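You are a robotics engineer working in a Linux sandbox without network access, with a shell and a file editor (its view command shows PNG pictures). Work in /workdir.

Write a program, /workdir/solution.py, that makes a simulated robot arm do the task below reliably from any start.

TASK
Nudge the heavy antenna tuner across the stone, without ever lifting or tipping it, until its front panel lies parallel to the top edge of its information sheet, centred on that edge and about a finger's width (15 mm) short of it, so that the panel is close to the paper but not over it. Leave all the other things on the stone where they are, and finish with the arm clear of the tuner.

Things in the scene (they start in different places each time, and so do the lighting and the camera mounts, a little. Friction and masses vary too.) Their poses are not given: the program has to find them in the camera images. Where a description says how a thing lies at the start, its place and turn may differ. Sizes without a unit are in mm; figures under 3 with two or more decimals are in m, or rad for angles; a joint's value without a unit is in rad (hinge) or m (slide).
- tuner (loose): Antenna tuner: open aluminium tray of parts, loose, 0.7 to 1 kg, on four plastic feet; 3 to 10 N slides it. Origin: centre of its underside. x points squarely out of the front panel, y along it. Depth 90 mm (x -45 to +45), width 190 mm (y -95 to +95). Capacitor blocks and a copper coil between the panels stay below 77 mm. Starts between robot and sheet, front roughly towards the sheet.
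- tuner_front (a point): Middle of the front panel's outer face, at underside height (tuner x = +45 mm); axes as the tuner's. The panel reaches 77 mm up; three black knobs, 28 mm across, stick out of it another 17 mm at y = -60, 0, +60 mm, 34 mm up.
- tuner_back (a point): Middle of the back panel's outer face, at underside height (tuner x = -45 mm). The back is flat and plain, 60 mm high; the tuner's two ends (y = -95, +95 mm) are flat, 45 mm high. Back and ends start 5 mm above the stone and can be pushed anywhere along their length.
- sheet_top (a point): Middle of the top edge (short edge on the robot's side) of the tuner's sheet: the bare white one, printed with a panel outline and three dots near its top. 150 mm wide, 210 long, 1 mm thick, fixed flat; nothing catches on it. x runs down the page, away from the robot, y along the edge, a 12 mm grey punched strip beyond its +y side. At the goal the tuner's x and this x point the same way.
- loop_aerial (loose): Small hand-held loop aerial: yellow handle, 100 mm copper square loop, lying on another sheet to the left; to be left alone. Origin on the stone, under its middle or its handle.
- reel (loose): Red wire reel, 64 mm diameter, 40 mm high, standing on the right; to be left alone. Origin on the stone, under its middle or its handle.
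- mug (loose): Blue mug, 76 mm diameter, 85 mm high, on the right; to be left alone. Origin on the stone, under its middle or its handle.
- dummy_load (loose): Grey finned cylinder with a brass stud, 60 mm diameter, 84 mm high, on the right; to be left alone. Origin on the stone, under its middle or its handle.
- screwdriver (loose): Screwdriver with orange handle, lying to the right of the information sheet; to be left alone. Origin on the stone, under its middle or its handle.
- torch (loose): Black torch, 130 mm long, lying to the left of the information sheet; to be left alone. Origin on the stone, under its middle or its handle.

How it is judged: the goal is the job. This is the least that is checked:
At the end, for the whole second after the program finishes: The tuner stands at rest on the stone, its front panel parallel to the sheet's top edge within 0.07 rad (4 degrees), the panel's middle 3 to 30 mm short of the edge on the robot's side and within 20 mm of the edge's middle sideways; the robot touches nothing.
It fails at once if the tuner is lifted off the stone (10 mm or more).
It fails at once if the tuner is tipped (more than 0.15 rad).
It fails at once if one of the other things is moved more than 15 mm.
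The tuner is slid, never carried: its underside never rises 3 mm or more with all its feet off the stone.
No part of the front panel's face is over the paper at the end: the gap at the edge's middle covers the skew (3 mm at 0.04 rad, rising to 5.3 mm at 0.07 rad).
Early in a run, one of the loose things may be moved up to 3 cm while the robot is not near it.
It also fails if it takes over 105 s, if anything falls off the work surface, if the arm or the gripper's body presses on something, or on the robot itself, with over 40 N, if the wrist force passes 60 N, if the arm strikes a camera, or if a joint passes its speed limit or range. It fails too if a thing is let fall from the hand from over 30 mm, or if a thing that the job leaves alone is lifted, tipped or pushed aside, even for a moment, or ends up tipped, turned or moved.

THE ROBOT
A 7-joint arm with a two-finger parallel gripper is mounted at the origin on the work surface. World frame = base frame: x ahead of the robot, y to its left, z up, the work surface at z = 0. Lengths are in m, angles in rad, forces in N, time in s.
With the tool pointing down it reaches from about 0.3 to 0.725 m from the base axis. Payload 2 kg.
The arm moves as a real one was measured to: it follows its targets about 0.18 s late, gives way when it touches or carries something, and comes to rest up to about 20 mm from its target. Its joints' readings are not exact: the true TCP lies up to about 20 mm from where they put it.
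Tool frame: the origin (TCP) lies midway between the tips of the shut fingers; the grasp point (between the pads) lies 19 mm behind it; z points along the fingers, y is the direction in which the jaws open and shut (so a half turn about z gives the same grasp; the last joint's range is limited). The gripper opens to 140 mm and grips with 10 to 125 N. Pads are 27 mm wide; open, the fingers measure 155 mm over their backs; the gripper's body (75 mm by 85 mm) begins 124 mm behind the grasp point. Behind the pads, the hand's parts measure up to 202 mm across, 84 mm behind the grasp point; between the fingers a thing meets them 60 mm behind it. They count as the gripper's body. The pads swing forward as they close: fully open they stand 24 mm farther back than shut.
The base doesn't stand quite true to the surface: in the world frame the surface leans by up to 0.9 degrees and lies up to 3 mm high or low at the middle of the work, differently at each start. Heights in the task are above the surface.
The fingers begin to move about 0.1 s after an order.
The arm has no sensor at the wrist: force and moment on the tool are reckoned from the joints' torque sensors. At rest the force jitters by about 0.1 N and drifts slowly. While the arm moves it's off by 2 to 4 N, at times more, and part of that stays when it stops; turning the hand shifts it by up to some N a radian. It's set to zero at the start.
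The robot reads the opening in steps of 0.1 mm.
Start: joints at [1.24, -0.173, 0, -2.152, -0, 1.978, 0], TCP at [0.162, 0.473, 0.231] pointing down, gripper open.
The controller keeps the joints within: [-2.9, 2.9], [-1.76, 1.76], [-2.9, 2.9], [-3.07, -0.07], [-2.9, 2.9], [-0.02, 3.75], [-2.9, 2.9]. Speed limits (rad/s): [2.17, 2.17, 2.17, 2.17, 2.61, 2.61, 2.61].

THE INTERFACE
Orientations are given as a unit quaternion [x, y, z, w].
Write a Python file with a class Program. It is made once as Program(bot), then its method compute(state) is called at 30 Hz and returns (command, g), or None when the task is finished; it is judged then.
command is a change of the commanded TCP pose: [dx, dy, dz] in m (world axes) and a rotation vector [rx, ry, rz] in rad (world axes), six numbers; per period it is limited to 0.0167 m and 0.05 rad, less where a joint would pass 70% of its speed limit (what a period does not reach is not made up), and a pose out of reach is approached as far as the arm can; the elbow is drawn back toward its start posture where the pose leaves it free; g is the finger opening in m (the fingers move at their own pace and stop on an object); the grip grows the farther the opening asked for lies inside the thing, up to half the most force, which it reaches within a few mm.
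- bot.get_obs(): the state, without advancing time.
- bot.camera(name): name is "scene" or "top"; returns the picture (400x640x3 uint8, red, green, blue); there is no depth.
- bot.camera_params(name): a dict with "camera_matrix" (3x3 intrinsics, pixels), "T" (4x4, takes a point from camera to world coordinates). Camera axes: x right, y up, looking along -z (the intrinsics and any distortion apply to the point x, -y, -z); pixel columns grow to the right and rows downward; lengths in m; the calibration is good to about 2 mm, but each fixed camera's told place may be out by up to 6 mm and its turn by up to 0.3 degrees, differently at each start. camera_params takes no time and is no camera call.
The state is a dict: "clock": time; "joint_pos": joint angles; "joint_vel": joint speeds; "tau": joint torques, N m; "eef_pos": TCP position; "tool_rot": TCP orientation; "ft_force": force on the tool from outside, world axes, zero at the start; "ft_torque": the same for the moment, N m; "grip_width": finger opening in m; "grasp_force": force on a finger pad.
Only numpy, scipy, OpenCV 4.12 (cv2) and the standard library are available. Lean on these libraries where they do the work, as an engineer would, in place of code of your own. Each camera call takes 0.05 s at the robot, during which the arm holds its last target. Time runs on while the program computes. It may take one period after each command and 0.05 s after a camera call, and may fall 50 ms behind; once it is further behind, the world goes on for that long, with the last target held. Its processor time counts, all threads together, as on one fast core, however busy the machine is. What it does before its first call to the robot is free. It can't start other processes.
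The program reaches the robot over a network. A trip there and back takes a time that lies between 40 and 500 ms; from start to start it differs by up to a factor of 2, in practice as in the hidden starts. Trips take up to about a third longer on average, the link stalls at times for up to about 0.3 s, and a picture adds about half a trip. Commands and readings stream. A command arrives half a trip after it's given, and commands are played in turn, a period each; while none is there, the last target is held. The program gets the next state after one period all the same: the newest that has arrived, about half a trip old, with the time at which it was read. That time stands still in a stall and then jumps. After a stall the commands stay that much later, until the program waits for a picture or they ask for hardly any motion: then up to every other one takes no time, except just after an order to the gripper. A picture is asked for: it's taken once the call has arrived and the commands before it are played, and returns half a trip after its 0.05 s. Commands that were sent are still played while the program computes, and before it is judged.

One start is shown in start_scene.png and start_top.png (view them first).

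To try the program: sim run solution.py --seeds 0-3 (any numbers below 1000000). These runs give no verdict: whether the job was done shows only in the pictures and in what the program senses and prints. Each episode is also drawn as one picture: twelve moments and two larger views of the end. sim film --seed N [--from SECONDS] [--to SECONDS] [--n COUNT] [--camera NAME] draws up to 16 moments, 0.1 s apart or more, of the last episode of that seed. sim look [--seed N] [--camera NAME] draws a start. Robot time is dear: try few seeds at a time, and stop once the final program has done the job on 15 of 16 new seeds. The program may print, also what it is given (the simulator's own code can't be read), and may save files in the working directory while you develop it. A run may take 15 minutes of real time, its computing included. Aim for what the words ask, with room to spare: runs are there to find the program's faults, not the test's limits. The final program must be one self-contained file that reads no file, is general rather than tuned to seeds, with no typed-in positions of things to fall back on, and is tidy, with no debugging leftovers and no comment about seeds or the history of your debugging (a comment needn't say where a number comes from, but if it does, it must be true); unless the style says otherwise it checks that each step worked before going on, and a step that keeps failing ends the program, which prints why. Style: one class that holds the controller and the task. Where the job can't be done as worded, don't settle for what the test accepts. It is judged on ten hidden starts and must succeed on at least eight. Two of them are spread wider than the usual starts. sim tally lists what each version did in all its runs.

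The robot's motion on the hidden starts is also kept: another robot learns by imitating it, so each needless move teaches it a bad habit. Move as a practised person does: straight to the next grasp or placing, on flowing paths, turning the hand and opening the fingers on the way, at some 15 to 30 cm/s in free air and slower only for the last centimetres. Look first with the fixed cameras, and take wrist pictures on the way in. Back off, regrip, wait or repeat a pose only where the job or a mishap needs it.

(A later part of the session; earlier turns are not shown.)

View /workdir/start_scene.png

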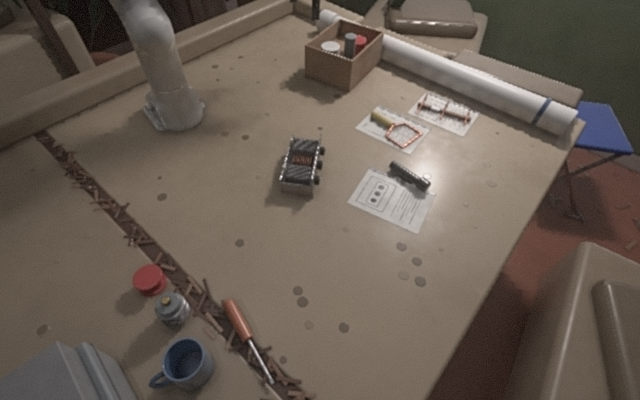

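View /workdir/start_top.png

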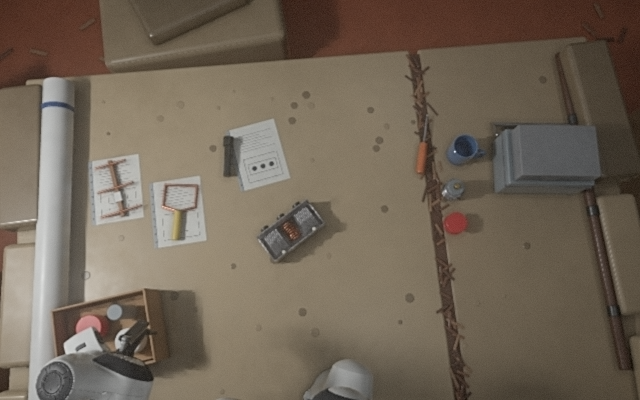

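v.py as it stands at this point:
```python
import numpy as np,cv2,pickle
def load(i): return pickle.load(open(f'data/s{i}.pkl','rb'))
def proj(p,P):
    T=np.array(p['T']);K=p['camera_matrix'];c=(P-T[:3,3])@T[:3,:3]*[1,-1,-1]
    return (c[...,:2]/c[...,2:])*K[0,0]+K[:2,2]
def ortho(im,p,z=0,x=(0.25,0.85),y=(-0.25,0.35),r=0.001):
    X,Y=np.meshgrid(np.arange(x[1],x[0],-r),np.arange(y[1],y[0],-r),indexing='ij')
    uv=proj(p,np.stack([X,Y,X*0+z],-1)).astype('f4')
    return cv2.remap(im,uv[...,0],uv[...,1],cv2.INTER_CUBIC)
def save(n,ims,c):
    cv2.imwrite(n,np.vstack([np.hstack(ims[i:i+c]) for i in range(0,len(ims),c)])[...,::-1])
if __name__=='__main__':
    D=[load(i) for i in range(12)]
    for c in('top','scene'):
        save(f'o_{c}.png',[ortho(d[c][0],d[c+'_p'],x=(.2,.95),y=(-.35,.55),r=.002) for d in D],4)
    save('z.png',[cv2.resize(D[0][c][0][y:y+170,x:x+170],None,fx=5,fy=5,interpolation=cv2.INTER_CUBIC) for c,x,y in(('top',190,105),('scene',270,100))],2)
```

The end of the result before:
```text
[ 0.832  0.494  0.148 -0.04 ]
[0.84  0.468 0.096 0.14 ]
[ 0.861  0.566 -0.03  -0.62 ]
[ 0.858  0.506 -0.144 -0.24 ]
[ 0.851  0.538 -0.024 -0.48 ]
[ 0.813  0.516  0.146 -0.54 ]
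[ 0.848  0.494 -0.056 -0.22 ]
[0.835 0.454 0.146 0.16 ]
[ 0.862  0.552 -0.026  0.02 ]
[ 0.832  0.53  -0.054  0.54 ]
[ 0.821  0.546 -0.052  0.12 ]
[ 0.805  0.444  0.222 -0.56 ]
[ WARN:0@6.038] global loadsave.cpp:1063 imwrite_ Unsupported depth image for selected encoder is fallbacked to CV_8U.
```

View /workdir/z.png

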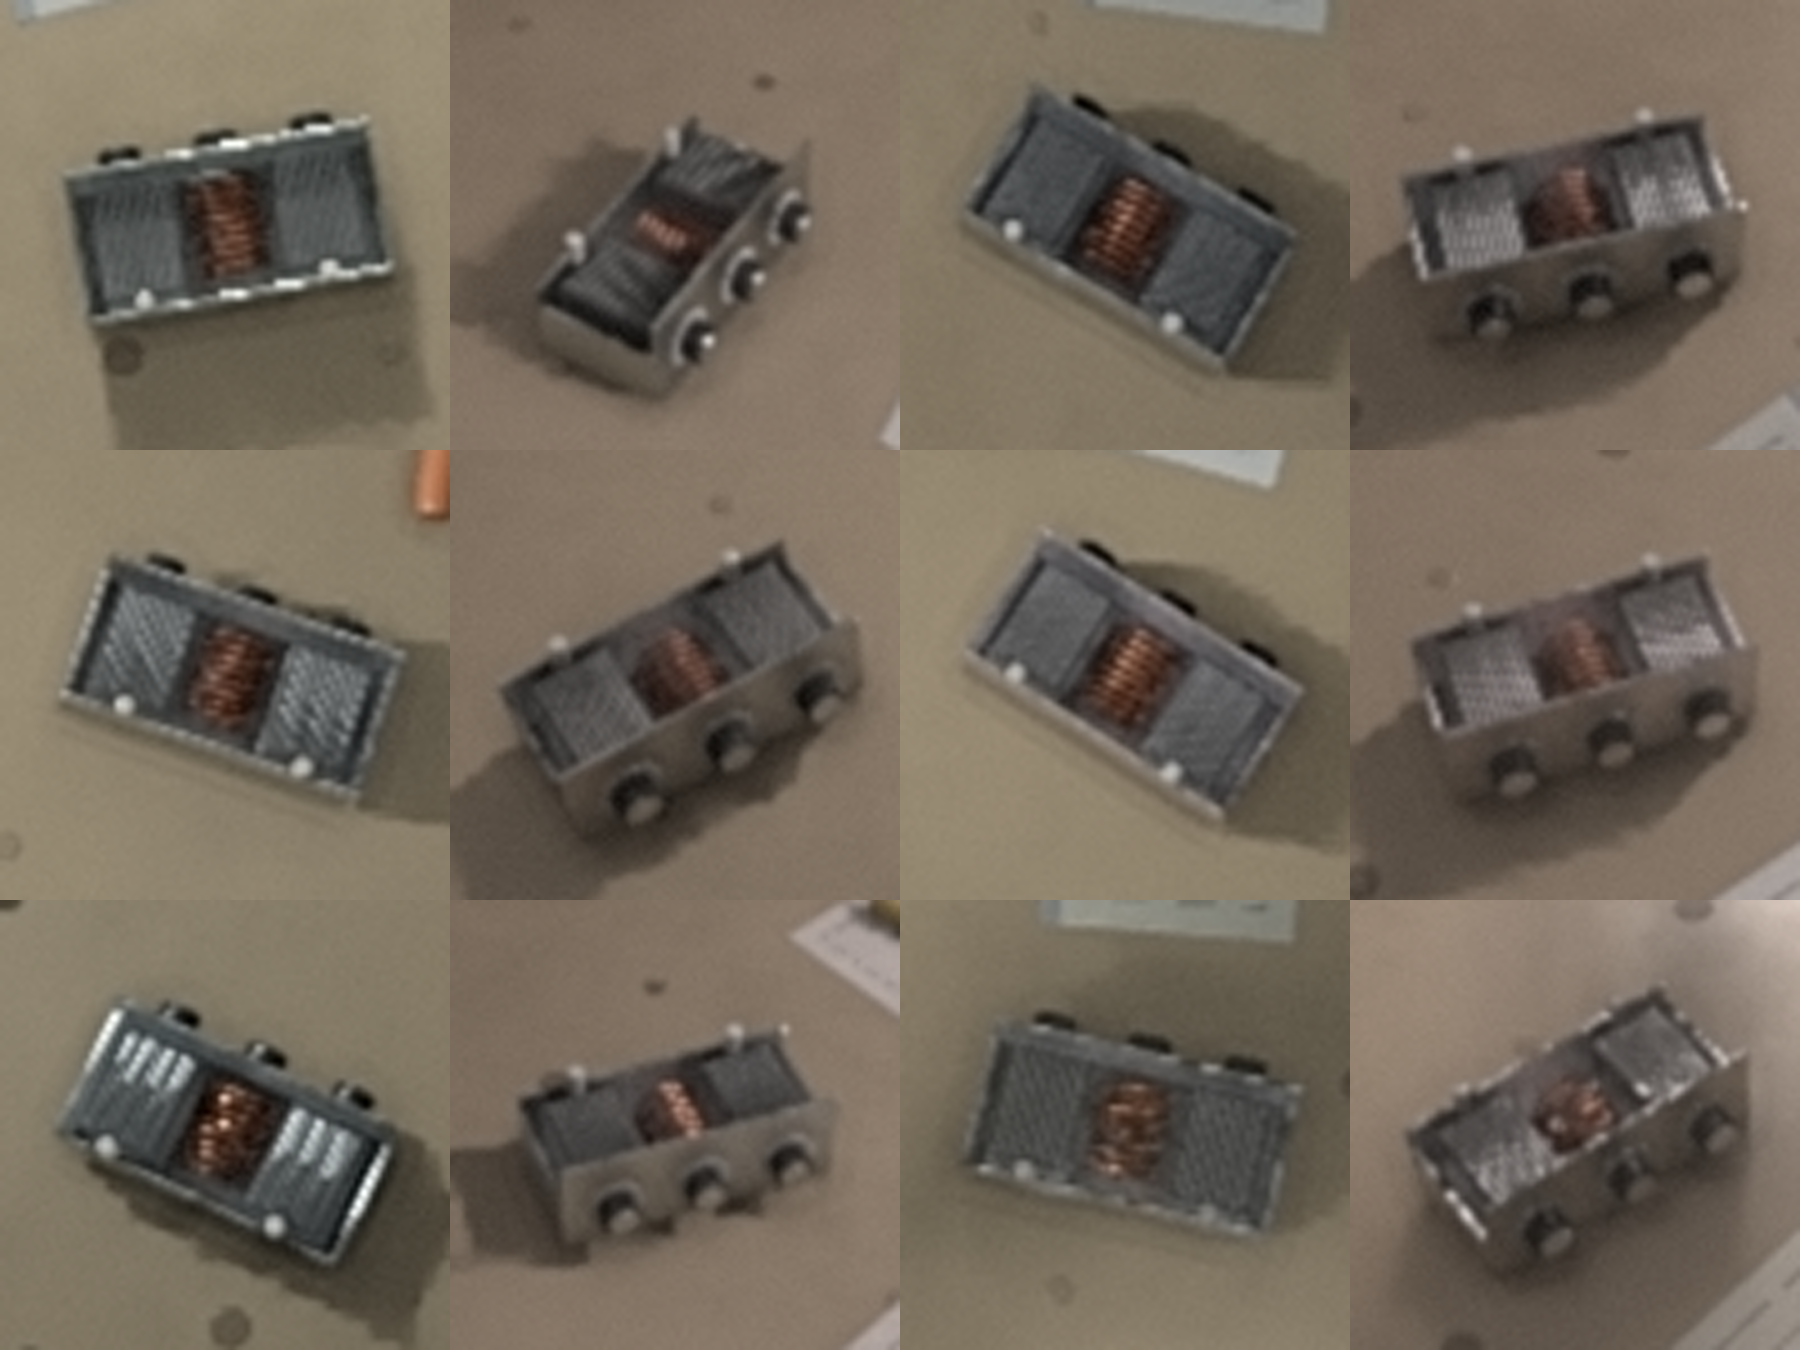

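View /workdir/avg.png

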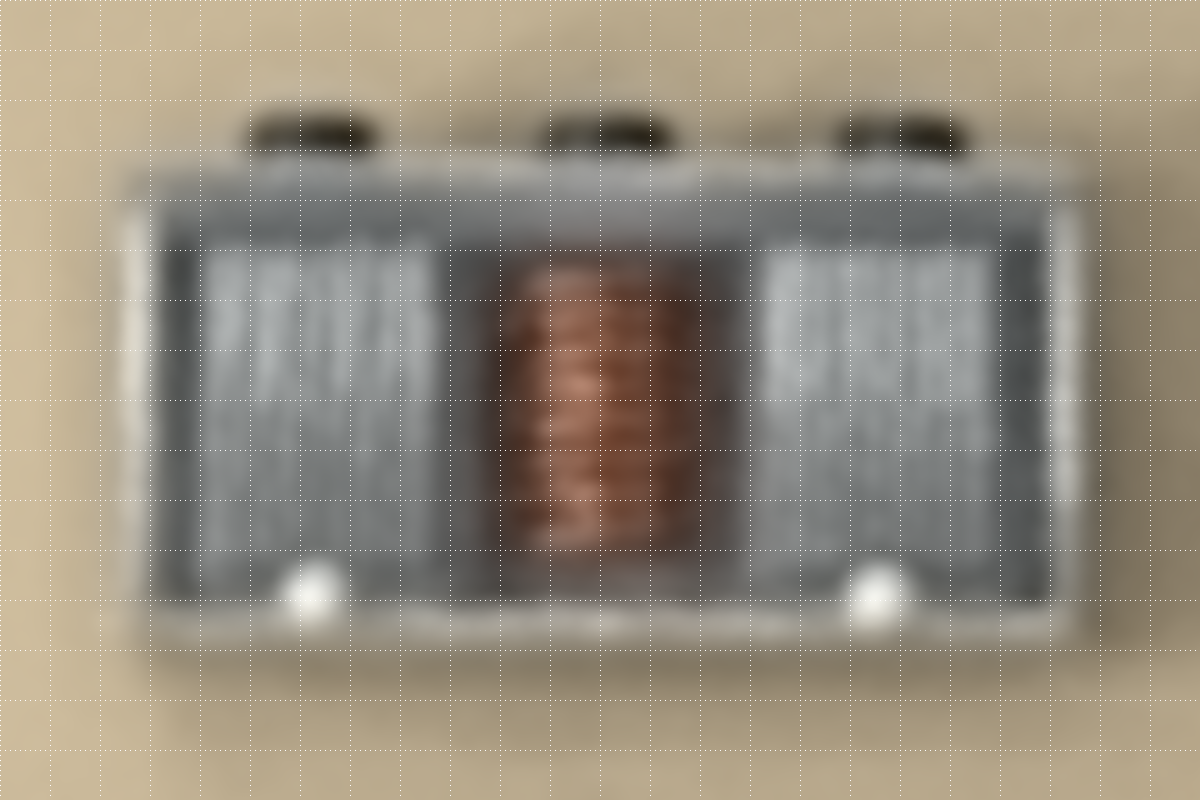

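```bash
cd /workdir; cat > vis.py <<'E'
import cv2
import numpy as np
from scipy.optimize import least_squares

# Models for the cameras. A part is (x range, y range, z range, round about x?, rough colour), in mm.
STONE, METAL, INSIDE, BLACK = (140, 127, 105), (115, 110, 102), (70, 70, 70), (45, 45, 45)
PLATES, COPPER, WHITE, GREY = (100, 100, 100), (105, 62, 48), (180, 180, 178), (145, 148, 152)
TUNER = [
    ((42, 45), (-95, 95), (5, 77), False, METAL),
    ((-45, -42), (-95, 95), (5, 60), False, PLATES),
    ((-42, 42), (-92, 92), (5, 8), False, INSIDE),
    ((-29, 29), (-21, 21), (17, 59), True, COPPER),
    *[((-42, 42), (y - 1.5, y + 1.5), (5, 45), False, METAL) for y in (-93.5, 93.5)],
    *[((-32, 32), (y - 23, y + 23), (8, 54), False, PLATES) for y in (-56, 56)],
    *[((-45, -36), (y - 4.5, y + 4.5), (60, 73), False, WHITE) for y in (-56, 56)],
    *[((45, 46.5), (y - 18, y + 18), (16, 52), True, METAL) for y in (-60, 0, 60)],
    *[((45, 62), (y - 13, y + 13), (21, 47), True, BLACK) for y in (-60, 0, 60)],
]
SHEET = [
    ((0, 210), (-75, 75), (0, 1), False, WHITE),
    ((0, 210), (75, 87), (0, 1), False, GREY),
    *[((56, 69), (y - 6.5, y + 6.5), (0, 1.1), False, BLACK) for y in (-28, 0, 28)],
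]

def turn(angle):
    c, s = np.cos(angle), np.sin(angle)
    return np.array([[c, -s, 0], [s, c, 0], [0, 0, 1]])

def place(pose, points):
    return points @ turn(pose[2]).T + [pose[0], pose[1], 0]

def compose(a, b):
    return a + b @ turn(a[2]).T

def relative(a, b):
    return (b - a) @ turn(a[2])

class Vis:
    def __init__(self, cams): self.cameras = cams

    def project(self, camera, points):
        K, T = self.cameras[camera]
        seen = ((points - T[:3, 3]) @ T[:3, :3] * [1, -1, -1]) @ K.T
        return seen[..., :2] / seen[..., 2:]

    def rays(self, camera, u, v):
        K, T = self.cameras[camera]
        to_world = T[:3, :3] * [1, -1, -1] @ np.linalg.inv(K)
        return T[:3, 3], np.stack([u, v, np.ones_like(u)], -1) @ to_world.T

    def render(self, camera, model, pose, scale):
        """Ray-cast a model: its pixel window, and per sub-pixel a face number (0: none) and a model point."""
        boxes = np.array([part[:3] for part in model]) / 1000
        corners = np.stack([np.stack(np.meshgrid(*box), -1).reshape(8, 3) for box in boxes])
        pixels = self.project(camera, place(pose, corners))
        low, high = pixels.min((0, 1)).astype(int) - 6, pixels.max((0, 1)).astype(int) + 8
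        grid = [a - 0.5 + (np.arange((b - a) * scale) + 0.5) / scale for a, b in zip(low, high)]
        eye, rays = self.rays(camera, *np.meshgrid(*grid))
        eye, rays = (eye - [pose[0], pose[1], 0]) @ turn(pose[2]), rays @ turn(pose[2])
        depth, faces = np.full(rays.shape[:2], 9.0), np.zeros(rays.shape[:2], np.uint8)
        for i, (box, part) in enumerate(zip(boxes, model)):
            u0, v0 = ((pixels[i].min(0) - low) * scale).astype(int)
            u1, v1 = ((pixels[i].max(0) - low + 2) * scale).astype(int)
            area = np.s_[v0:v1, u0:u1]
            ray = np.moveaxis(rays[area], -1, 0).copy()
            a, b = (box.T - eye)[:, :, None, None] / ray
            enter, leave = np.minimum(a, b), np.maximum(a, b)
            if part[3]:
                off, square = (eye - box.mean(1))[1:], ray[1] ** 2 + ray[2] ** 2
                middle = -(off[0] * ray[1] + off[1] * ray[2]) / square
                chord = middle ** 2 - (off @ off - np.ptp(box[1]) ** 2 / 4) / square
                chord = np.sign(chord) * np.sqrt(abs(chord))
                enter[1:], leave[1:] = middle - chord, middle + chord
            near = enter.max(0)
            hit = (near < leave.min(0)) & (near < depth[area])
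            depth[area][hit] = near[hit]
            faces[area][hit] = 1 + 3 * i + enter[:, hit].argmax(0)
        return low, faces, eye + rays * depth[..., None]

    @staticmethod
    def features(image):
        """Log brightness and redness: both change little with the lighting."""
        red, green, blue = cv2.split(np.log(cv2.GaussianBlur(np.float32(image), (0, 0), 1.0) + 20))
        return cv2.merge([green, 2.5 * (red - blue)])

    def search(self, camera, image, model, guess, reach, swing):
        colours = np.float32([STONE] + [part[4] for part in model for _ in range(3)])
        middle = np.mean([part[:3] for part in model], (0, 2)) / 1000
        features = self.features(image)
        best = (-1.0, guess)
        for angle in np.arange(-swing, swing + 0.01, 0.08):
            pose = guess + [0, 0, angle]
            low, faces, _ = self.render(camera, model, pose, 1)
            u0, v0 = np.maximum(low - reach, 0)
            u1, v1 = low + faces.shape[::-1] + reach
            scores = cv2.matchTemplate(features[v0:v1, u0:u1], self.features(colours[faces]), cv2.TM_CCOEFF_NORMED)
            _, score, _, at = cv2.minMaxLoc(scores)
            if score > best[0]:
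                point = place(pose, middle)
                eye, ray = self.rays(camera, *(self.project(camera, point) + at + [u0, v0] - low))
                best = (score, pose + eye + ray * (point[2] - eye[2]) / ray[2] - point)
        return best

    def refine(self, camera, image, model, pose, rounds=4):
        from scipy.ndimage import distance_transform_edt
        image = cv2.GaussianBlur(np.float32(image), (0, 0), 0.6)
        for _ in range(rounds):
            low, faces, points = self.render(camera, model, pose, 2)
            distance, nearest = distance_transform_edt(faces == 0, return_indices=True)
            v, u = np.nonzero(distance[::2, ::2] < 7)
            rows, columns = np.indices(faces.shape) - np.array(faces.shape)[:, None, None] / 2
            sectors = 100 + (np.arctan2(rows, columns) + np.pi) * 8 / np.pi
            faces = np.where(faces > 0, faces, sectors.astype(np.uint8))
            cover = np.stack([
                cv2.GaussianBlur(cv2.resize(np.float32(faces == f), None, fx=0.5, fy=0.5), (5, 5), 0.85)[v, u]
                for f in np.flatnonzero(np.bincount(faces.ravel()))], 1)
            paint = np.linalg.inv(cover.T @ cover + 0.01 * np.eye(cover.shape[1], dtype=np.float32)) @ cover.T
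            points = points[tuple(nearest[:, 2 * v, 2 * u])]
            offsets = np.c_[u, v] + low - self.project(camera, place(pose, points))

            def misfit(step):
                at = self.project(camera, place(pose + step, points)) + offsets
                seen = cv2.remap(image, np.float32(at)[None], None, cv2.INTER_CUBIC)[0]
                return (seen - cover @ (paint @ seen)).ravel().astype(float)

            probes = np.diag([0.001, 0.001, 0.012])
            slope = np.stack([(misfit(p) - misfit(-p)) / (2 * p.sum()) for p in probes], 1)
            fit = least_squares(misfit, np.zeros(3), lambda _: slope.copy(), loss="soft_l1", f_scale=6, x_scale=probes.sum(0) * 4, max_nfev=4)
            pose = pose + fit.x
            self.cost = fit.cost / len(u)
            if np.all(abs(fit.x) < 0.4 * probes.sum(0)):
                break
        return pose
E
cat > t1.py <<'E'
import os;os.environ['OPENBLAS_NUM_THREADS']='1'
from v import *
from vis import *
import time
cv2.setNumThreads(1)
np.set_printoptions(precision=1,suppress=True,linewidth=200)
R=[]
for i in range(12):
    d=load(i);V=Vis({c:(d[c+'_p']['camera_matrix'],d[c+'_p']['T']) for c in('top','scene')})
    o={};sc=[];t=[time.time()]
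    for n,m,g,sw in(('s',SHEET,[.65,.05,0],.64),('t',TUNER,[.5,.05,0],1.04)):
        s,p=V.search('top',d['top'][0],m,np.array(g),130,sw);t+=[time.time()];p=V.refine('top',d['top'][0],m,p);t+=[time.time()]
        s2,q0=V.search('scene',d['scene'][0],m,p+[.01,-.01,.05],15,.16);t+=[time.time()];q=V.refine('scene',d['scene'][0],m,q0);t+=[time.time()]
        o[n]=p,q;sc+=[s,s2]
    a,b=[relative(o['s'][k],o['t'][k]) for k in(0,1)]
    print(i,np.array(sc)*100,o['s'][0]*1e3,'rel',(a+[.06,0,0])*1e3,'diff',(b-a)*1e3,'cam',(o['s'][1]-o['s'][0])*1e3,(q-q0)*1e3);R.append(o)
print(np.diff(t)*1e3);pickle.dump(R,open('data/R.pkl','wb'))
E
python3 t1.py
```

```text
0 [97.8 83.3 86.3 54.7] [ 619.7   48.7 -241.3] rel [-84.9  68.2 193. ] diff [-2.7 -0.9  9.9] cam [-11.9   3.6  -3.5] [ 3.2 -5.7 36.4]
1 [96.5 77.7 82.8 68.3] [628.7 146.3 227.5] rel [-107.9  -12.2  -83.8] diff [-1.8  0.3  4.6] cam [  7.9 -12.5  -6.4] [ 0.6 -2.8 28.2]
2 [96.3 90.5 86.7 61.4] [ 711.2  -95.9 -197.8] rel [ -91.    37.5 -394.2] diff [ -2.7  -1.4 -10.3] cam [-9.6  3.1 -5.9] [ 1.4 -1.  13.8]
3 [96.8 93.5 86.2 66.3] [ 685.6 -126.9   47.1] rel [-118.4   -9.1 -291. ] diff [  0.5  -0.  -31.2] cam [-1.6  4.6  7.5] [-1.8  0.9  6.3]
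4 [97.3 91.2 86.6 59.4] [ 692.1  -35.9 -214.1] rel [ -92.8  -19.  -288.7] diff [ -3.5  -0.4 -21.9] cam [0.6 4.7 3.7] [ 0.8 -0.  11.8]
5 [94.3 71.5 77.7 66.5] [ 696.6  147.3 -109.7] rel [-120.2  -18.6 -422.5] diff [-3.4  0.3 -2.6] cam [-0.5 -0.6  8. ] [-1.5 -2.1 35.4]
6 [93.8 78.1 85.9 54.9] [625.2 -83.8 -54.9] rel [ -74.4   19.7 -140.9] diff [ -0.9  -2.4 -44.6] cam [ 1.5  5.5 -5.1] [ 0.  -0.2 60.3]
7 [97.6 79.1 81.6 59.5] [ 615.6   64.5 -133.5] rel [-110.6   60.   289.1] diff [-0.5  1.7 -7.3] cam [-3.8  5.1 -2.1] [ 4.1 -6.4 20.6]
8 [98.  88.4 84.9 59.8] [688.2  11.  149. ] rel [ -77.7  -15.8 -139.7] diff [-2.6  0.3  7.7] cam [ 6.6 -1.4 -2. ] [ 1.2 -2.6 35.8]
9 [97.7 93.4 84.1 68.6] [ 687.8 -103.   142.9] rel [-87.8  67.4 370.5] diff [-1.6 -1.  -5.4] cam [-9.4  2.2 -5.3] [ 3.2 -2.2 19.3]
10 [97.4 90.1 79.6 68.8] [ 712.   -23.  -172.7] rel [-95.6 -56.3 316.5] diff [ -5.   -2.7 -11.8] cam [ 3.8  5.3 -5.8] [ 1.  -4.1 12.4]
11 [98.2 67.9 81.9 57.7] [ 600.3  118.6 -228.2] rel [-115.8   69.7 -336.7] diff [ -0.3  -1.6 -10.6] cam [ 4.9 -5.2  0.9] [ 1.9 -1.3 20.3]
[129.1  23.9  17.3  59.9 228.5  26.7  17.4  36.8]
```

```bash
cd /workdir; cat > t2.py <<'E'
import os;os.environ['OPENBLAS_NUM_THREADS']='1'
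from v import *
from vis import *
from multiprocessing import Pool
cv2.setNumThreads(1)
np.set_printoptions(precision=1,suppress=True,linewidth=200)
R=pickle.load(open('data/R.pkl','rb'));D=[load(i) for i in range(12)]
def tun(w,wf,cx0,cx1,cz,cr,bx0,bx1,by,bw,bz,px,py,pr,pz,dr,dx,kr):
  return [((45-wf, 45), (-95, 95), (5, 77), False, METAL),
    ((-45, -45+w), (-95, 95), (5, 60), False, PLATES),
    ((-44, 44), (-94, 94), (5, 8), False, INSIDE),
    ((cx0, cx1), (-cr, cr), (cz-cr, cz+cr), True, COPPER),
    *[((-45+w, 45-wf), (y - w/2, y + w/2), (5, 45), False, METAL) for y in (-95+w/2, 95-w/2)],
    *[((bx0, bx1), (y - bw, y + bw), (8, bz), False, PLATES) for y in (-by, by)],
    *[((px-pr, px+pr), (y - pr, y + pr), (55, pz), False, WHITE) for y in (-py, py)],
    *[((45, 45+dx), (y - dr, y + dr), (34-dr, 34+dr), True, METAL) for y in (-60, 0, 60)],
    *[((45, 62), (y - kr, y + kr), (34-kr, 34+kr), True, BLACK) for y in (-60, 0, 60)]]
def sh(x,r,s): return SHEET[:2]+[((x-r,x+r),(y-r,y+r),(0,1.1),False,BLACK) for y in(-s,0,s)]
def job(a):
    i,n,m=a;d=D[i];V=Vis({c:(d[c+'_p']['camera_matrix'],d[c+'_p']['T']) for c in('top','scene')});c=0;P=[]
    for k,cam in enumerate(('top','scene')):
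        P.append(V.refine(cam,np.mean(d[cam],0),m,R[i][n][k],2));c+=np.log(V.cost)
    return c,P
with Pool(4) as pool:
  out={}
  for n,f,P in(('s',sh,dict(x=62.5,r=6.5,s=28)),('t',tun,dict(w=3,wf=3,cx0=-29,cx1=29,cz=38,cr=21,bx0=-32,bx1=32,by=56,bw=23,bz=54,px=-40.5,py=56,pr=4.5,pz=73,dr=18,dx=1.5,kr=13))):
    ev=lambda P:np.mean([r[0] for r in pool.map(job,[(i,n,f(**P)) for i in range(12)])])
    b=ev(P)
    for st in(3,2,1,1,.5):
      for k in P:
        for sg in(1,-1):
          while 1:
            Q={**P,k:P[k]+sg*st}
            if Q[k]*P[k]<=0:break
            e=ev(Q)
            if e<b-1e-3:b,P=e,Q
            else:break
      print(b,P,flush=True)
    out[n]=[r[1] for r in pool.map(job,[(i,n,f(**P)) for i in range(12)])]
  print(np.array([relative(s[1],t[1])-relative(s[0],t[0]) for s,t in zip(out['s'],out['t'])])*1e3)
E
time python3 t2.py
```

```text
7.127094357142599 {'x': 62.5, 'r': 6.5, 's': 28}
7.127094357142599 {'x': 62.5, 'r': 6.5, 's': 28}
7.127094357142599 {'x': 62.5, 'r': 6.5, 's': 28}
7.127094357142599 {'x': 62.5, 'r': 6.5, 's': 28}
7.110643125794457 {'x': 62.5, 'r': 6.0, 's': 28}
9.052365486785225 {'w': 3, 'wf': 3, 'cx0': -32, 'cx1': 20, 'cz': 38, 'cr': 21, 'bx0': -29, 'bx1': 32, 'by': 56, 'bw': 23, 'bz': 57, 'px': -40.5, 'py': 56, 'pr': 4.5, 'pz': 73, 'dr': 18, 'dx': 1.5, 'kr': 13}
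9.039310522069714 {'w': 3, 'wf': 3, 'cx0': -34, 'cx1': 20, 'cz': 38, 'cr': 21, 'bx0': -29, 'bx1': 30, 'by': 56, 'bw': 23, 'bz': 59, 'px': -38.5, 'py': 56, 'pr': 4.5, 'pz': 73, 'dr': 20, 'dx': 1.5, 'kr': 13}
9.011286823608893 {'w': 4, 'wf': 2, 'cx0': -34, 'cx1': 20, 'cz': 38, 'cr': 21, 'bx0': -27, 'bx1': 30, 'by': 56, 'bw': 24, 'bz': 59, 'px': -38.5, 'py': 56, 'pr': 4.5, 'pz': 73, 'dr': 20, 'dx': 1.5, 'kr': 13}
9.011286823608893 {'w': 4, 'wf': 2, 'cx0': -34, 'cx1': 20, 'cz': 38, 'cr': 21, 'bx0': -27, 'bx1': 30, 'by': 56, 'bw': 24, 'bz': 59, 'px': -38.5, 'py': 56, 'pr': 4.5, 'pz': 73, 'dr': 20, 'dx': 1.5, 'kr': 13}
9.011286823608893 {'w': 4, 'wf': 2, 'cx0': -34, 'cx1': 20, 'cz': 38, 'cr': 21, 'bx0': -27, 'bx1': 30, 'by': 56, 'bw': 24, 'bz': 59, 'px': -38.5, 'py': 56, 'pr': 4.5, 'pz': 73, 'dr': 20, 'dx': 1.5, 'kr': 13}
[[ -2.7  -1.    7.4]
 [ -1.5  -0.2   7.9]
 [ -2.8   0.1  -5.9]
 [ -0.1  -0.4 -23.1]
 [ -3.2  -0.6 -12.2]
 [ -3.6   0.2   0.4]
 [ -1.6  -2.4 -20.1]
 [ -0.4  -1.5   0.4]
 [ -3.   -0.7   4.6]
 [ -0.5  -1.1   3. ]
 [ -5.   -4.1  -6.8]
 [  0.7  -1.3  -5.7]]

real	0m36.212s
user	1m58.951s
sys	0m14.969s
```

```bash
cd /workdir; python3 - <<'E'
s=open('vis.py').read()
s=s.replace("((42, 45), (-95","((43, 45), (-95").replace("((-45, -42), (-95","((-45, -41), (-95").replace("((-42, 42), (-92, 92)","((-43, 43), (-93, 93)").replace("(-29, 29), (-21","(-32, 26), (-21")
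s=s.replace("((-42, 42), (y - 1.5, y + 1.5), (5, 45), False, METAL) for y in (-93.5, 93.5)","((-41, 43), (y - 2, y + 2), (5, 45), False, METAL) for y in (-93, 93)")
s=s.replace("((-32, 32), (y - 23, y + 23), (8, 54)","((-28, 30), (y - 24, y + 24), (8, 59)").replace("((-45, -36), (y - 4.5, y + 4.5), (60, 73)","((-43, -34), (y - 4.5, y + 4.5), (55, 73)").replace("(y - 18, y + 18), (16, 52)","(y - 20, y + 20), (14, 54)").replace("((56, 69), (y - 6.5, y + 6.5)","((56.5, 68.5), (y - 6, y + 6)")
open('vis.py','w').write(s)
E
cat vis.py > exp.py; cat >> exp.py <<'E'
import pickle
from scipy.spatial.transform import Rotation as Ro
class Program(Vis):
    def __init__(s,bot):
        s.bot=bot;s.cameras={c:(bot.camera_params(c)['camera_matrix'],bot.camera_params(c)['T']) for c in('top','scene')}
        s.g=s.run();s.log=[];s.pics=[];s.w=.12
    def compute(s,st):
        s.st=st;return next(s.g,None)
    def snap(s):
        p={c:s.bot.camera(c) for c in('top','scene')};s.pics.append((p,s.bot.get_obs()));return p
    def go(s,t,T,wait=20):
        a=s.c.copy();n=int(T*30)
        for i in range(n+wait):
            u=min(1,(i+1)/n);c=a+(t-a)*u*u*(3-2*u);d=c-s.c;s.c=c;s.log.append((c,s.st))
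            yield np.r_[d[:3],0,0,d[3]],s.w
    def run(s):
        p=s.snap();t=s.refine('top',p['top'],TUNER,s.search('top',p['top'],TUNER,np.array([.5,.05,0]),130,1.04)[1])
        s.c=np.r_[s.st['eef_pos'],1.24]
        def H(t,x,z):h=compose(t,np.array([x,0,0]));return np.r_[h[:2],z,h[2]]
        yield from s.go(H(t,-.095,.11),2.5);s.snap()
        yield from s.go(H(t,-.095,.03),1);s.snap()
        yield from s.go(H(t,-.045,.03),1.5);s.snap()
        t=compose(t,np.array([.05,-.035,0]))
        yield from s.go(H(t,-.045,.03),2);s.snap()
        t=compose(t,np.array([.03,0,-.25]))
        yield from s.go(H(t,-.045,.03),1.5);s.snap()
        yield from s.go(H(t,-.09,.03),1);s.snap()
        pickle.dump((s.cameras,s.log,s.pics),open('data/e_%d.pkl'%(s.cameras['top'][1][0,3]*1e7),'wb'))
E
sim run exp.py --seeds 0;sim run exp.py --seeds 7; ls data pics
```

```text
seed 0: ran (21.03 s, 0.33 s of it while the program computed)
  peaks (forces smoothed over 0.04 s; joint_speed as a share of its limit): {'wrist_N': 3.7, 'joint_speed': 0.19}
seed 0 drawn, picture: /workdir/pics/film_13_0.png
1 run
seed 7: ran (19.39 s, 0.23 s of it while the program computed)
  peaks (forces smoothed over 0.04 s; joint_speed as a share of its limit): {'wrist_N': 2.33, 'joint_speed': 0.2}
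seed 7 drawn, picture: /workdir/pics/film_14_7.png
1 run
data:
R.pkl
e_2244713.pkl
e_2562588.pkl
s0.pkl
s1.pkl
s10.pkl
s11.pkl
s2.pkl
s3.pkl
s4.pkl
s5.pkl
s6.pkl
s7.pkl
s8.pkl
s9.pkl

pics:
film_13_0.png
film_14_7.png
look_1.png
```

```bash
cd /workdir; cat > t3.py <<'E'
from v import *
from vis import *
from scipy.spatial.transform import Rotation as Ro
np.set_printoptions(precision=1,suppress=True,linewidth=200)
ims=[]
for k in('2562588','2244713'):
    cams,log,pics=pickle.load(open(f'data/e_{k}.pkl','rb'));V=Vis(cams)
    for c,st in log[::12]:
        R=Ro.from_quat(st['tool_rot'])*Ro.from_euler('xz',[np.pi,c[3]]).inv()
        print('%.2f'%st['clock'],c*1e3,(st['eef_pos']-c[:3])*1e3,R.as_rotvec()*1e3,st['ft_force'])
    t=V.search('top',pics[0][0]['top'],TUNER,np.array([.5,.05,0]),130,1.04)[1]
    for j,(p,st) in enumerate(pics):
        s,t=V.search('scene',p['scene'],TUNER,t,25,.32);t=V.refine('scene',p['scene'],TUNER,t)
        m=Ro.from_quat(st['tool_rot']).as_matrix();h=np.r_[st['eef_pos'][:2],np.arctan2(m[1,0],m[0,0])]
        print(s,t*1e3,relative(t,h)*1e3,st['grip_width'])
        if j in(1,2,3,5):
          for c in('scene','top'):
            if c=='top' and j in(2,3):continue
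            uv=V.project(c,st['eef_pos']+[0.02,0,.03]).astype(int);im=cv2.resize(p[c][uv[1]-60:uv[1]+60,uv[0]-60:uv[0]+60],None,fx=5,fy=5,interpolation=cv2.INTER_CUBIC)
            for sg in(1,-1):
                q=(V.project(c,st['eef_pos']+m[:,1]*sg*.06)-uv+60.5)*5;cv2.circle(im,tuple(q.astype(int).tolist()),3,(0,255,0),-1)
            ims.append(im)
save('z.png',ims[:6],3);save('z2.png',ims[6:],3)
E
python3 t3.py
```

View /workdir/z.png

View /workdir/pics/film_14_7.png

```text
0.00 [ 162.5  472.5  228.9 1239.3] [-0.1  0.2  0.1] [-4.   1.4  0.7] [0. 0. 0.]
1.38 [ 181.6  447.2  219.5 1137.3] [-19.2  25.5   9.5] [ -3.9   1.6 102.7] [ 0.1 -0.  -0.3]
1.78 [224.9 389.7 198.1 906. ] [-51.8  70.2  22.6] [-17.8  12.7 283.5] [-0.7  1.9 -0.8]
2.20 [280.5 315.8 170.7 608.7] [-68.4  96.   31.4] [-18.2  27.3 383.7] [-1.1  2.4 -0.8]
2.62 [336.7 241.2 143.  308.8] [-67.7  95.7  32.6] [-14.6  27.9 391.5] [ 1.6  0.6 -0.5]
2.98 [381.5 181.8 120.9  69.6] [-60.9  83.3  29. ] [ -7.9  26.5 351.7] [ 1.4  0.  -1.2]
3.36 [403.1 153.1 110.2 -45.6] [-40.2  48.5  21.5] [  5.   18.  216.8] [ 0.4 -3.2 -0.7]
3.79 [403.6 152.4 110.  -48.3] [-10.8   4.2   2.8] [ 1.7 15.5 44.4] [ 2.1 -3.2 -1.3]
5.12 [403.6 152.4 109.  -48.3] [-5.9 -5.   1.1] [-10.1  10.4  19.8] [ 1.2 -2.  -0.9]
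5.52 [403.6 152.4  74.  -48.3] [-5.9 -4.8 36. ] [-9.9 10.4 19.2] [ 1.1 -2.4 -0.9]
5.92 [403.6 152.4  33.9 -48.3] [-1.6 -2.7 52.9] [-8.8  3.9 10.2] [ 2.8 -4.3 -0.2]
6.29 [403.6 152.4  30.  -48.3] [-2.7 -2.9 12.9] [-14.2   8.   -0.4] [ 2.9 -2.4 -1.5]
6.72 [403.6 152.4  30.  -48.3] [-3.  -3.3 -0. ] [-18.3  12.6  -4.7] [ 2.3 -2.3 -0. ]
7.97 [412.3 152.   30.  -48.3] [-11.6  -3.    0. ] [-18.3  12.4  -6.4] [ 2.2 -2.2 -0.3]
8.37 [431.  151.1  30.  -48.3] [-28.4  -3.2   0.5] [-15.9   9.6  -8.6] [ 1.5 -3.   0.1]
8.77 [448.3 150.3  30.  -48.3] [-29.   -3.4   2.3] [-11.8   0.7  -9. ] [ 2.1 -2.9 -1.1]
9.12 [453.5 150.   30.  -48.3] [-16.1  -3.6   1.1] [-11.1  -4.7  -9.3] [ 0.4 -4.2 -0.8]
9.56 [453.5 150.   30.  -48.3] [-6.6 -2.8  0.5] [-9.5 -7.9 -9.2] [-0.8 -3.8  1.8]
10.79 [455.3 148.6  30.  -48.3] [-8.2 -1.3  0.4] [-9.1 -7.8 -9.4] [-0.9 -4.3  2. ]
11.21 [465.  141.2  30.  -48.3] [-17.5   6.    0.5] [-9.  -7.9 -9.1] [-1.3 -3.5  1.4]
11.60 [478.9 130.4  30.  -48.3] [-23.   12.8   0.3] [ -7.3 -10.7  -5.7] [-0.9 -1.2  0.6]
12.01 [492.4 120.   30.  -48.3] [-21.3  13.6   0.1] [ -5.8 -15.9  -4.9] [ 1.1 -1.9 -0.7]
12.41 [500.8 113.4  30.  -48.3] [-15.7   9.9   0.1] [ -6.3 -16.   -4.7] [-1.3 -0.5  0.3]
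12.81 [501.8 112.7  30.  -48.3] [-6.3  2.8  0. ] [ -7.1 -15.9  -5.2] [1.4 0.4 0.6]
13.20 [501.8 112.7  30.  -48.3] [-3.9  0.8 -0.3] [ -7.4 -14.8  -6. ] [ 1.5 -1.5  1.4]
14.49 [506.6 114.1  30.  -85.8] [-8.7 -0.6 -0.3] [ -6.5 -14.3  31.4] [ 1.2 -1.7  1.2]
14.89 [ 518.3  117.6   30.  -177.5] [-19.4  -4.4  -0.3] [ -6.5 -11.9 120.4] [ 0.9 -2.2  1. ]
15.29 [ 529.7  121.1   30.  -266.7] [-20.2  -6.7  -0.3] [ -6.4 -12.6 142.4] [ 0.2 -3.9  0.9]
15.68 [ 533.7  122.3   30.  -298.3] [-11.8  -5.   -0.1] [ -6.5 -13.2  81.8] [ 1.7 -3.  -0.1]
16.09 [ 533.7  122.3   30.  -298.3] [-4.4 -3.  -0.1] [ -6.6 -12.9  29.5] [-0.5 -2.   0.7]
17.32 [ 529.2  123.6   30.  -298.3] [ 0.6 -4.1 -0.1] [ -5.3 -12.5  25.5] [-0.5 -2.5  0.5]
17.71 [ 505.8  130.8   30.  -298.3] [ 23.8 -11.   -0.3] [ -5.1 -12.1  23.6] [ 1.  -2.5 -1.2]
18.11 [ 490.7  135.5   30.  -298.3] [27.9 -7.3 -5.9] [-4.6  2.7 18.1] [ 3.4 -3.1 -0.2]
18.48 [ 490.7  135.5   30.  -298.3] [ 8.  -2.8 -7.1] [-4.7 17.7 16.1] [ 3.4 -4.9 -0. ]
0.5475180745124817 [480.5 153.5 -42.2] [-331.3  305.5 1282.2] 0.139932
0.5401389598846436 [480.4 152.  -39.6] [-82.5  -7.8  11.1] 0.12006
0.4684869050979614 [480.6 152.2 -40.2] [-79.7  -6.3 -14.6] 0.12006
0.41066473722457886 [486.5 152.4 -55.8] [-39.   -7.3  -1.9] 0.12006
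0.3634788393974304 [538.5 120.4 -58.9] [-40.2  -9.3   4.5] 0.12006
0.3747796416282654 [ 569.4  116.4 -314.2] [-38.6  -9.2  41.3] 0.12006
0.4088484048843384 [ 570.   116.1 -328.5] [-77.9  -8.8  46. ] 0.12006
0.00 [ 162.4  472.5  228.9 1239.4] [-0.1  0.2  0.1] [-4.   1.4  0.6] [0. 0. 0.]
1.13 [ 178.4  445.5  219.5 1153.9] [-16.   27.1   9.4] [-4.   1.6 86.1] [0.  0.3 0.1]
1.55 [214.5 384.3 198.1 959.8] [-37.4  66.5  18.4] [-23.5  16.8 217.2] [-0.7 -0.4  0.2]
1.95 [261.  305.6 170.7 710.5] [-58.  103.3  31.7] [-21.2  26.  324.6] [ 0.2  1.3 -0.6]
2.34 [307.8 226.3 143.  459. ] [-57.8 105.4  34. ] [-18.5  29.8 341.5] [ 0.1  0.3 -0.2]
2.74 [345.2 162.9 120.9 258.3] [-48.6  85.3  28.2] [-11.5  29.1 287.3] [0.7 0.6 0.6]
3.15 [363.2 132.5 110.2 161.7] [-28.3  44.6  16.5] [ -0.9  23.6 161. ] [ 0.3 -1.3 -1.1]
3.52 [363.6 131.7 110.  159.4] [-8.5  7.   5.9] [ 5.4 17.7 39.9] [-0.8 -2.1  1.1]
4.62 [363.6 131.7 109.  159.4] [-3.  -3.7  3.6] [-10.8  12.3  15.2] [-1.3 -1.4 -1.1]
5.00 [363.6 131.7  74.  159.4] [-2.4 -3.2 37.6] [-9.5 10.4 13.1] [-1.  -1.6  0.4]
5.42 [363.6 131.7  33.9 159.4] [-2.1 -2.1 44.7] [-7.6  3.9  3.4] [ 0.7 -0.8  0. ]
5.81 [363.6 131.7  30.  159.4] [-3.  -2.2  8.1] [-12.6   7.9  -6.9] [ 0.6 -0.6  0.5]
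6.22 [363.6 131.7  30.  159.4] [-3.7 -2.8  0.3] [-16.1  12.9  -8.8] [ 0.1 -1.2  1.3]
7.17 [372.3 133.1  30.  159.4] [-12.2  -4.2   0.5] [-15.7  12.6  -8.9] [ 0.3 -1.1  1.9]
7.58 [390.8 136.1  30.  159.4] [-26.5  -6.6   1.6] [-11.4   7.7  -8.8] [-0.5 -1.2  1.8]
7.97 [407.8 138.8  30.  159.4] [-25.3  -6.5   2.6] [-9.4  2.1 -9.1] [-0.9 -0.8  1.1]
8.37 [413.  139.7  30.  159.4] [-12.   -4.5   1.4] [-9.9 -0.9 -9.2] [ 1.  -3.3 -0.3]
8.75 [413.  139.7  30.  159.4] [-6.2 -3.6 -0.1] [-10.8  -0.2 -10.6] [-1.2 -3.8  1.5]
9.80 [415.  138.7  30.  159.4] [-8.2 -2.6 -0.1] [-11.1  -0.3 -11.1] [-1.1 -3.6  0.8]
10.19 [426.  133.4  30.  159.4] [-18.5   2.5  -0.1] [-10.3  -0.2 -10.3] [-2.7 -2.7  0.5]
10.60 [441.8 125.7  30.  159.4] [-23.9   6.1  -0.1] [-8.7 -3.  -5.9] [-2.3 -0.1 -0.1]
10.99 [457.2 118.3  30.  159.4] [-22.4   7.   -0.2] [-7.3 -8.8 -5.6] [-1.6  0.5  0.7]
11.37 [466.8 113.6  30.  159.4] [-15.7   5.5  -0.2] [ -5.9 -15.1  -5.6] [-0.5 -2.1  1. ]
11.76 [467.9 113.1  30.  159.4] [-6.7  1.3 -0.7] [ -6.7 -15.3  -6.3] [ 0.1 -2.8  1.8]
12.19 [467.9 113.1  30.  159.4] [-3.9 -0.  -0.8] [ -7.  -15.   -6.2] [ 0.2 -2.9  0.9]
13.35 [472.3 115.4  30.  121.9] [-8.1 -2.5 -0.8] [ -6.9 -14.5  31.1] [ 0.4 -2.6  0.8]
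13.75 [483.  121.3  30.   30.2] [-15.8  -8.1  -0.9] [ -5.  -12.4 111.3] [-1.2 -2.9  0.5]
14.13 [493.4 127.   30.  -59. ] [-15.6  -9.3  -0.6] [ -5.5 -13.8 120.7] [-1.9 -3.1 -0.5]
14.53 [497.1 129.   30.  -90.6] [-8.  -6.  -0.3] [ -5.3 -14.5  63. ] [-3.1 -2.6  1.3]
14.95 [497.1 129.   30.  -90.6] [-3.  -3.6 -0.3] [ -5.4 -14.2  26.4] [-2.4 -4.1  0.5]
15.97 [492.5 129.5  30.  -90.6] [ 1.8 -3.9 -0.4] [ -4.9 -14.1  25.1] [-2.4 -4.3  0.4]
16.36 [468.1 131.7  30.  -90.6] [25.8 -5.3 -0.5] [ -4.7 -13.6  22.5] [-0.6 -4.4 -0.8]
16.77 [452.3 133.1  30.  -90.6] [23.4 -2.6 -7.9] [-8.1  8.4 19.7] [ 0.7 -2.4 -1. ]
17.17 [452.3 133.1  30.  -90.6] [ 4.5 -2.4 -5.4] [-8.2 15.3 18.7] [-0.5 -2.8 -0.8]
0.6023275256156921 [450.2 150.3 140.1] [-240.   359.4 1099.9] 0.139932
0.6075056195259094 [450.4 150.3 152.4] [-92.2  -8.4  22.2] 0.12006
0.5712335109710693 [450.5 150.4 152.3] [-92.6  -7.5  -1.9] 0.12006
0.44593220949172974 [451.  150.4 156.3] [-45.9  -7.3  -7.9] 0.12006
0.4098246395587921 [507.8 129.6 166.2] [-45.8  -9.3 -13.1] 0.12006
0.37043723464012146 [538.3 130.3 -54.2] [-43.7  -7.2 -11.3] 0.12006
0.4076290726661682 [540.7 140.   65.7] [ -85.7   -4.  -137.8] 0.12006
```

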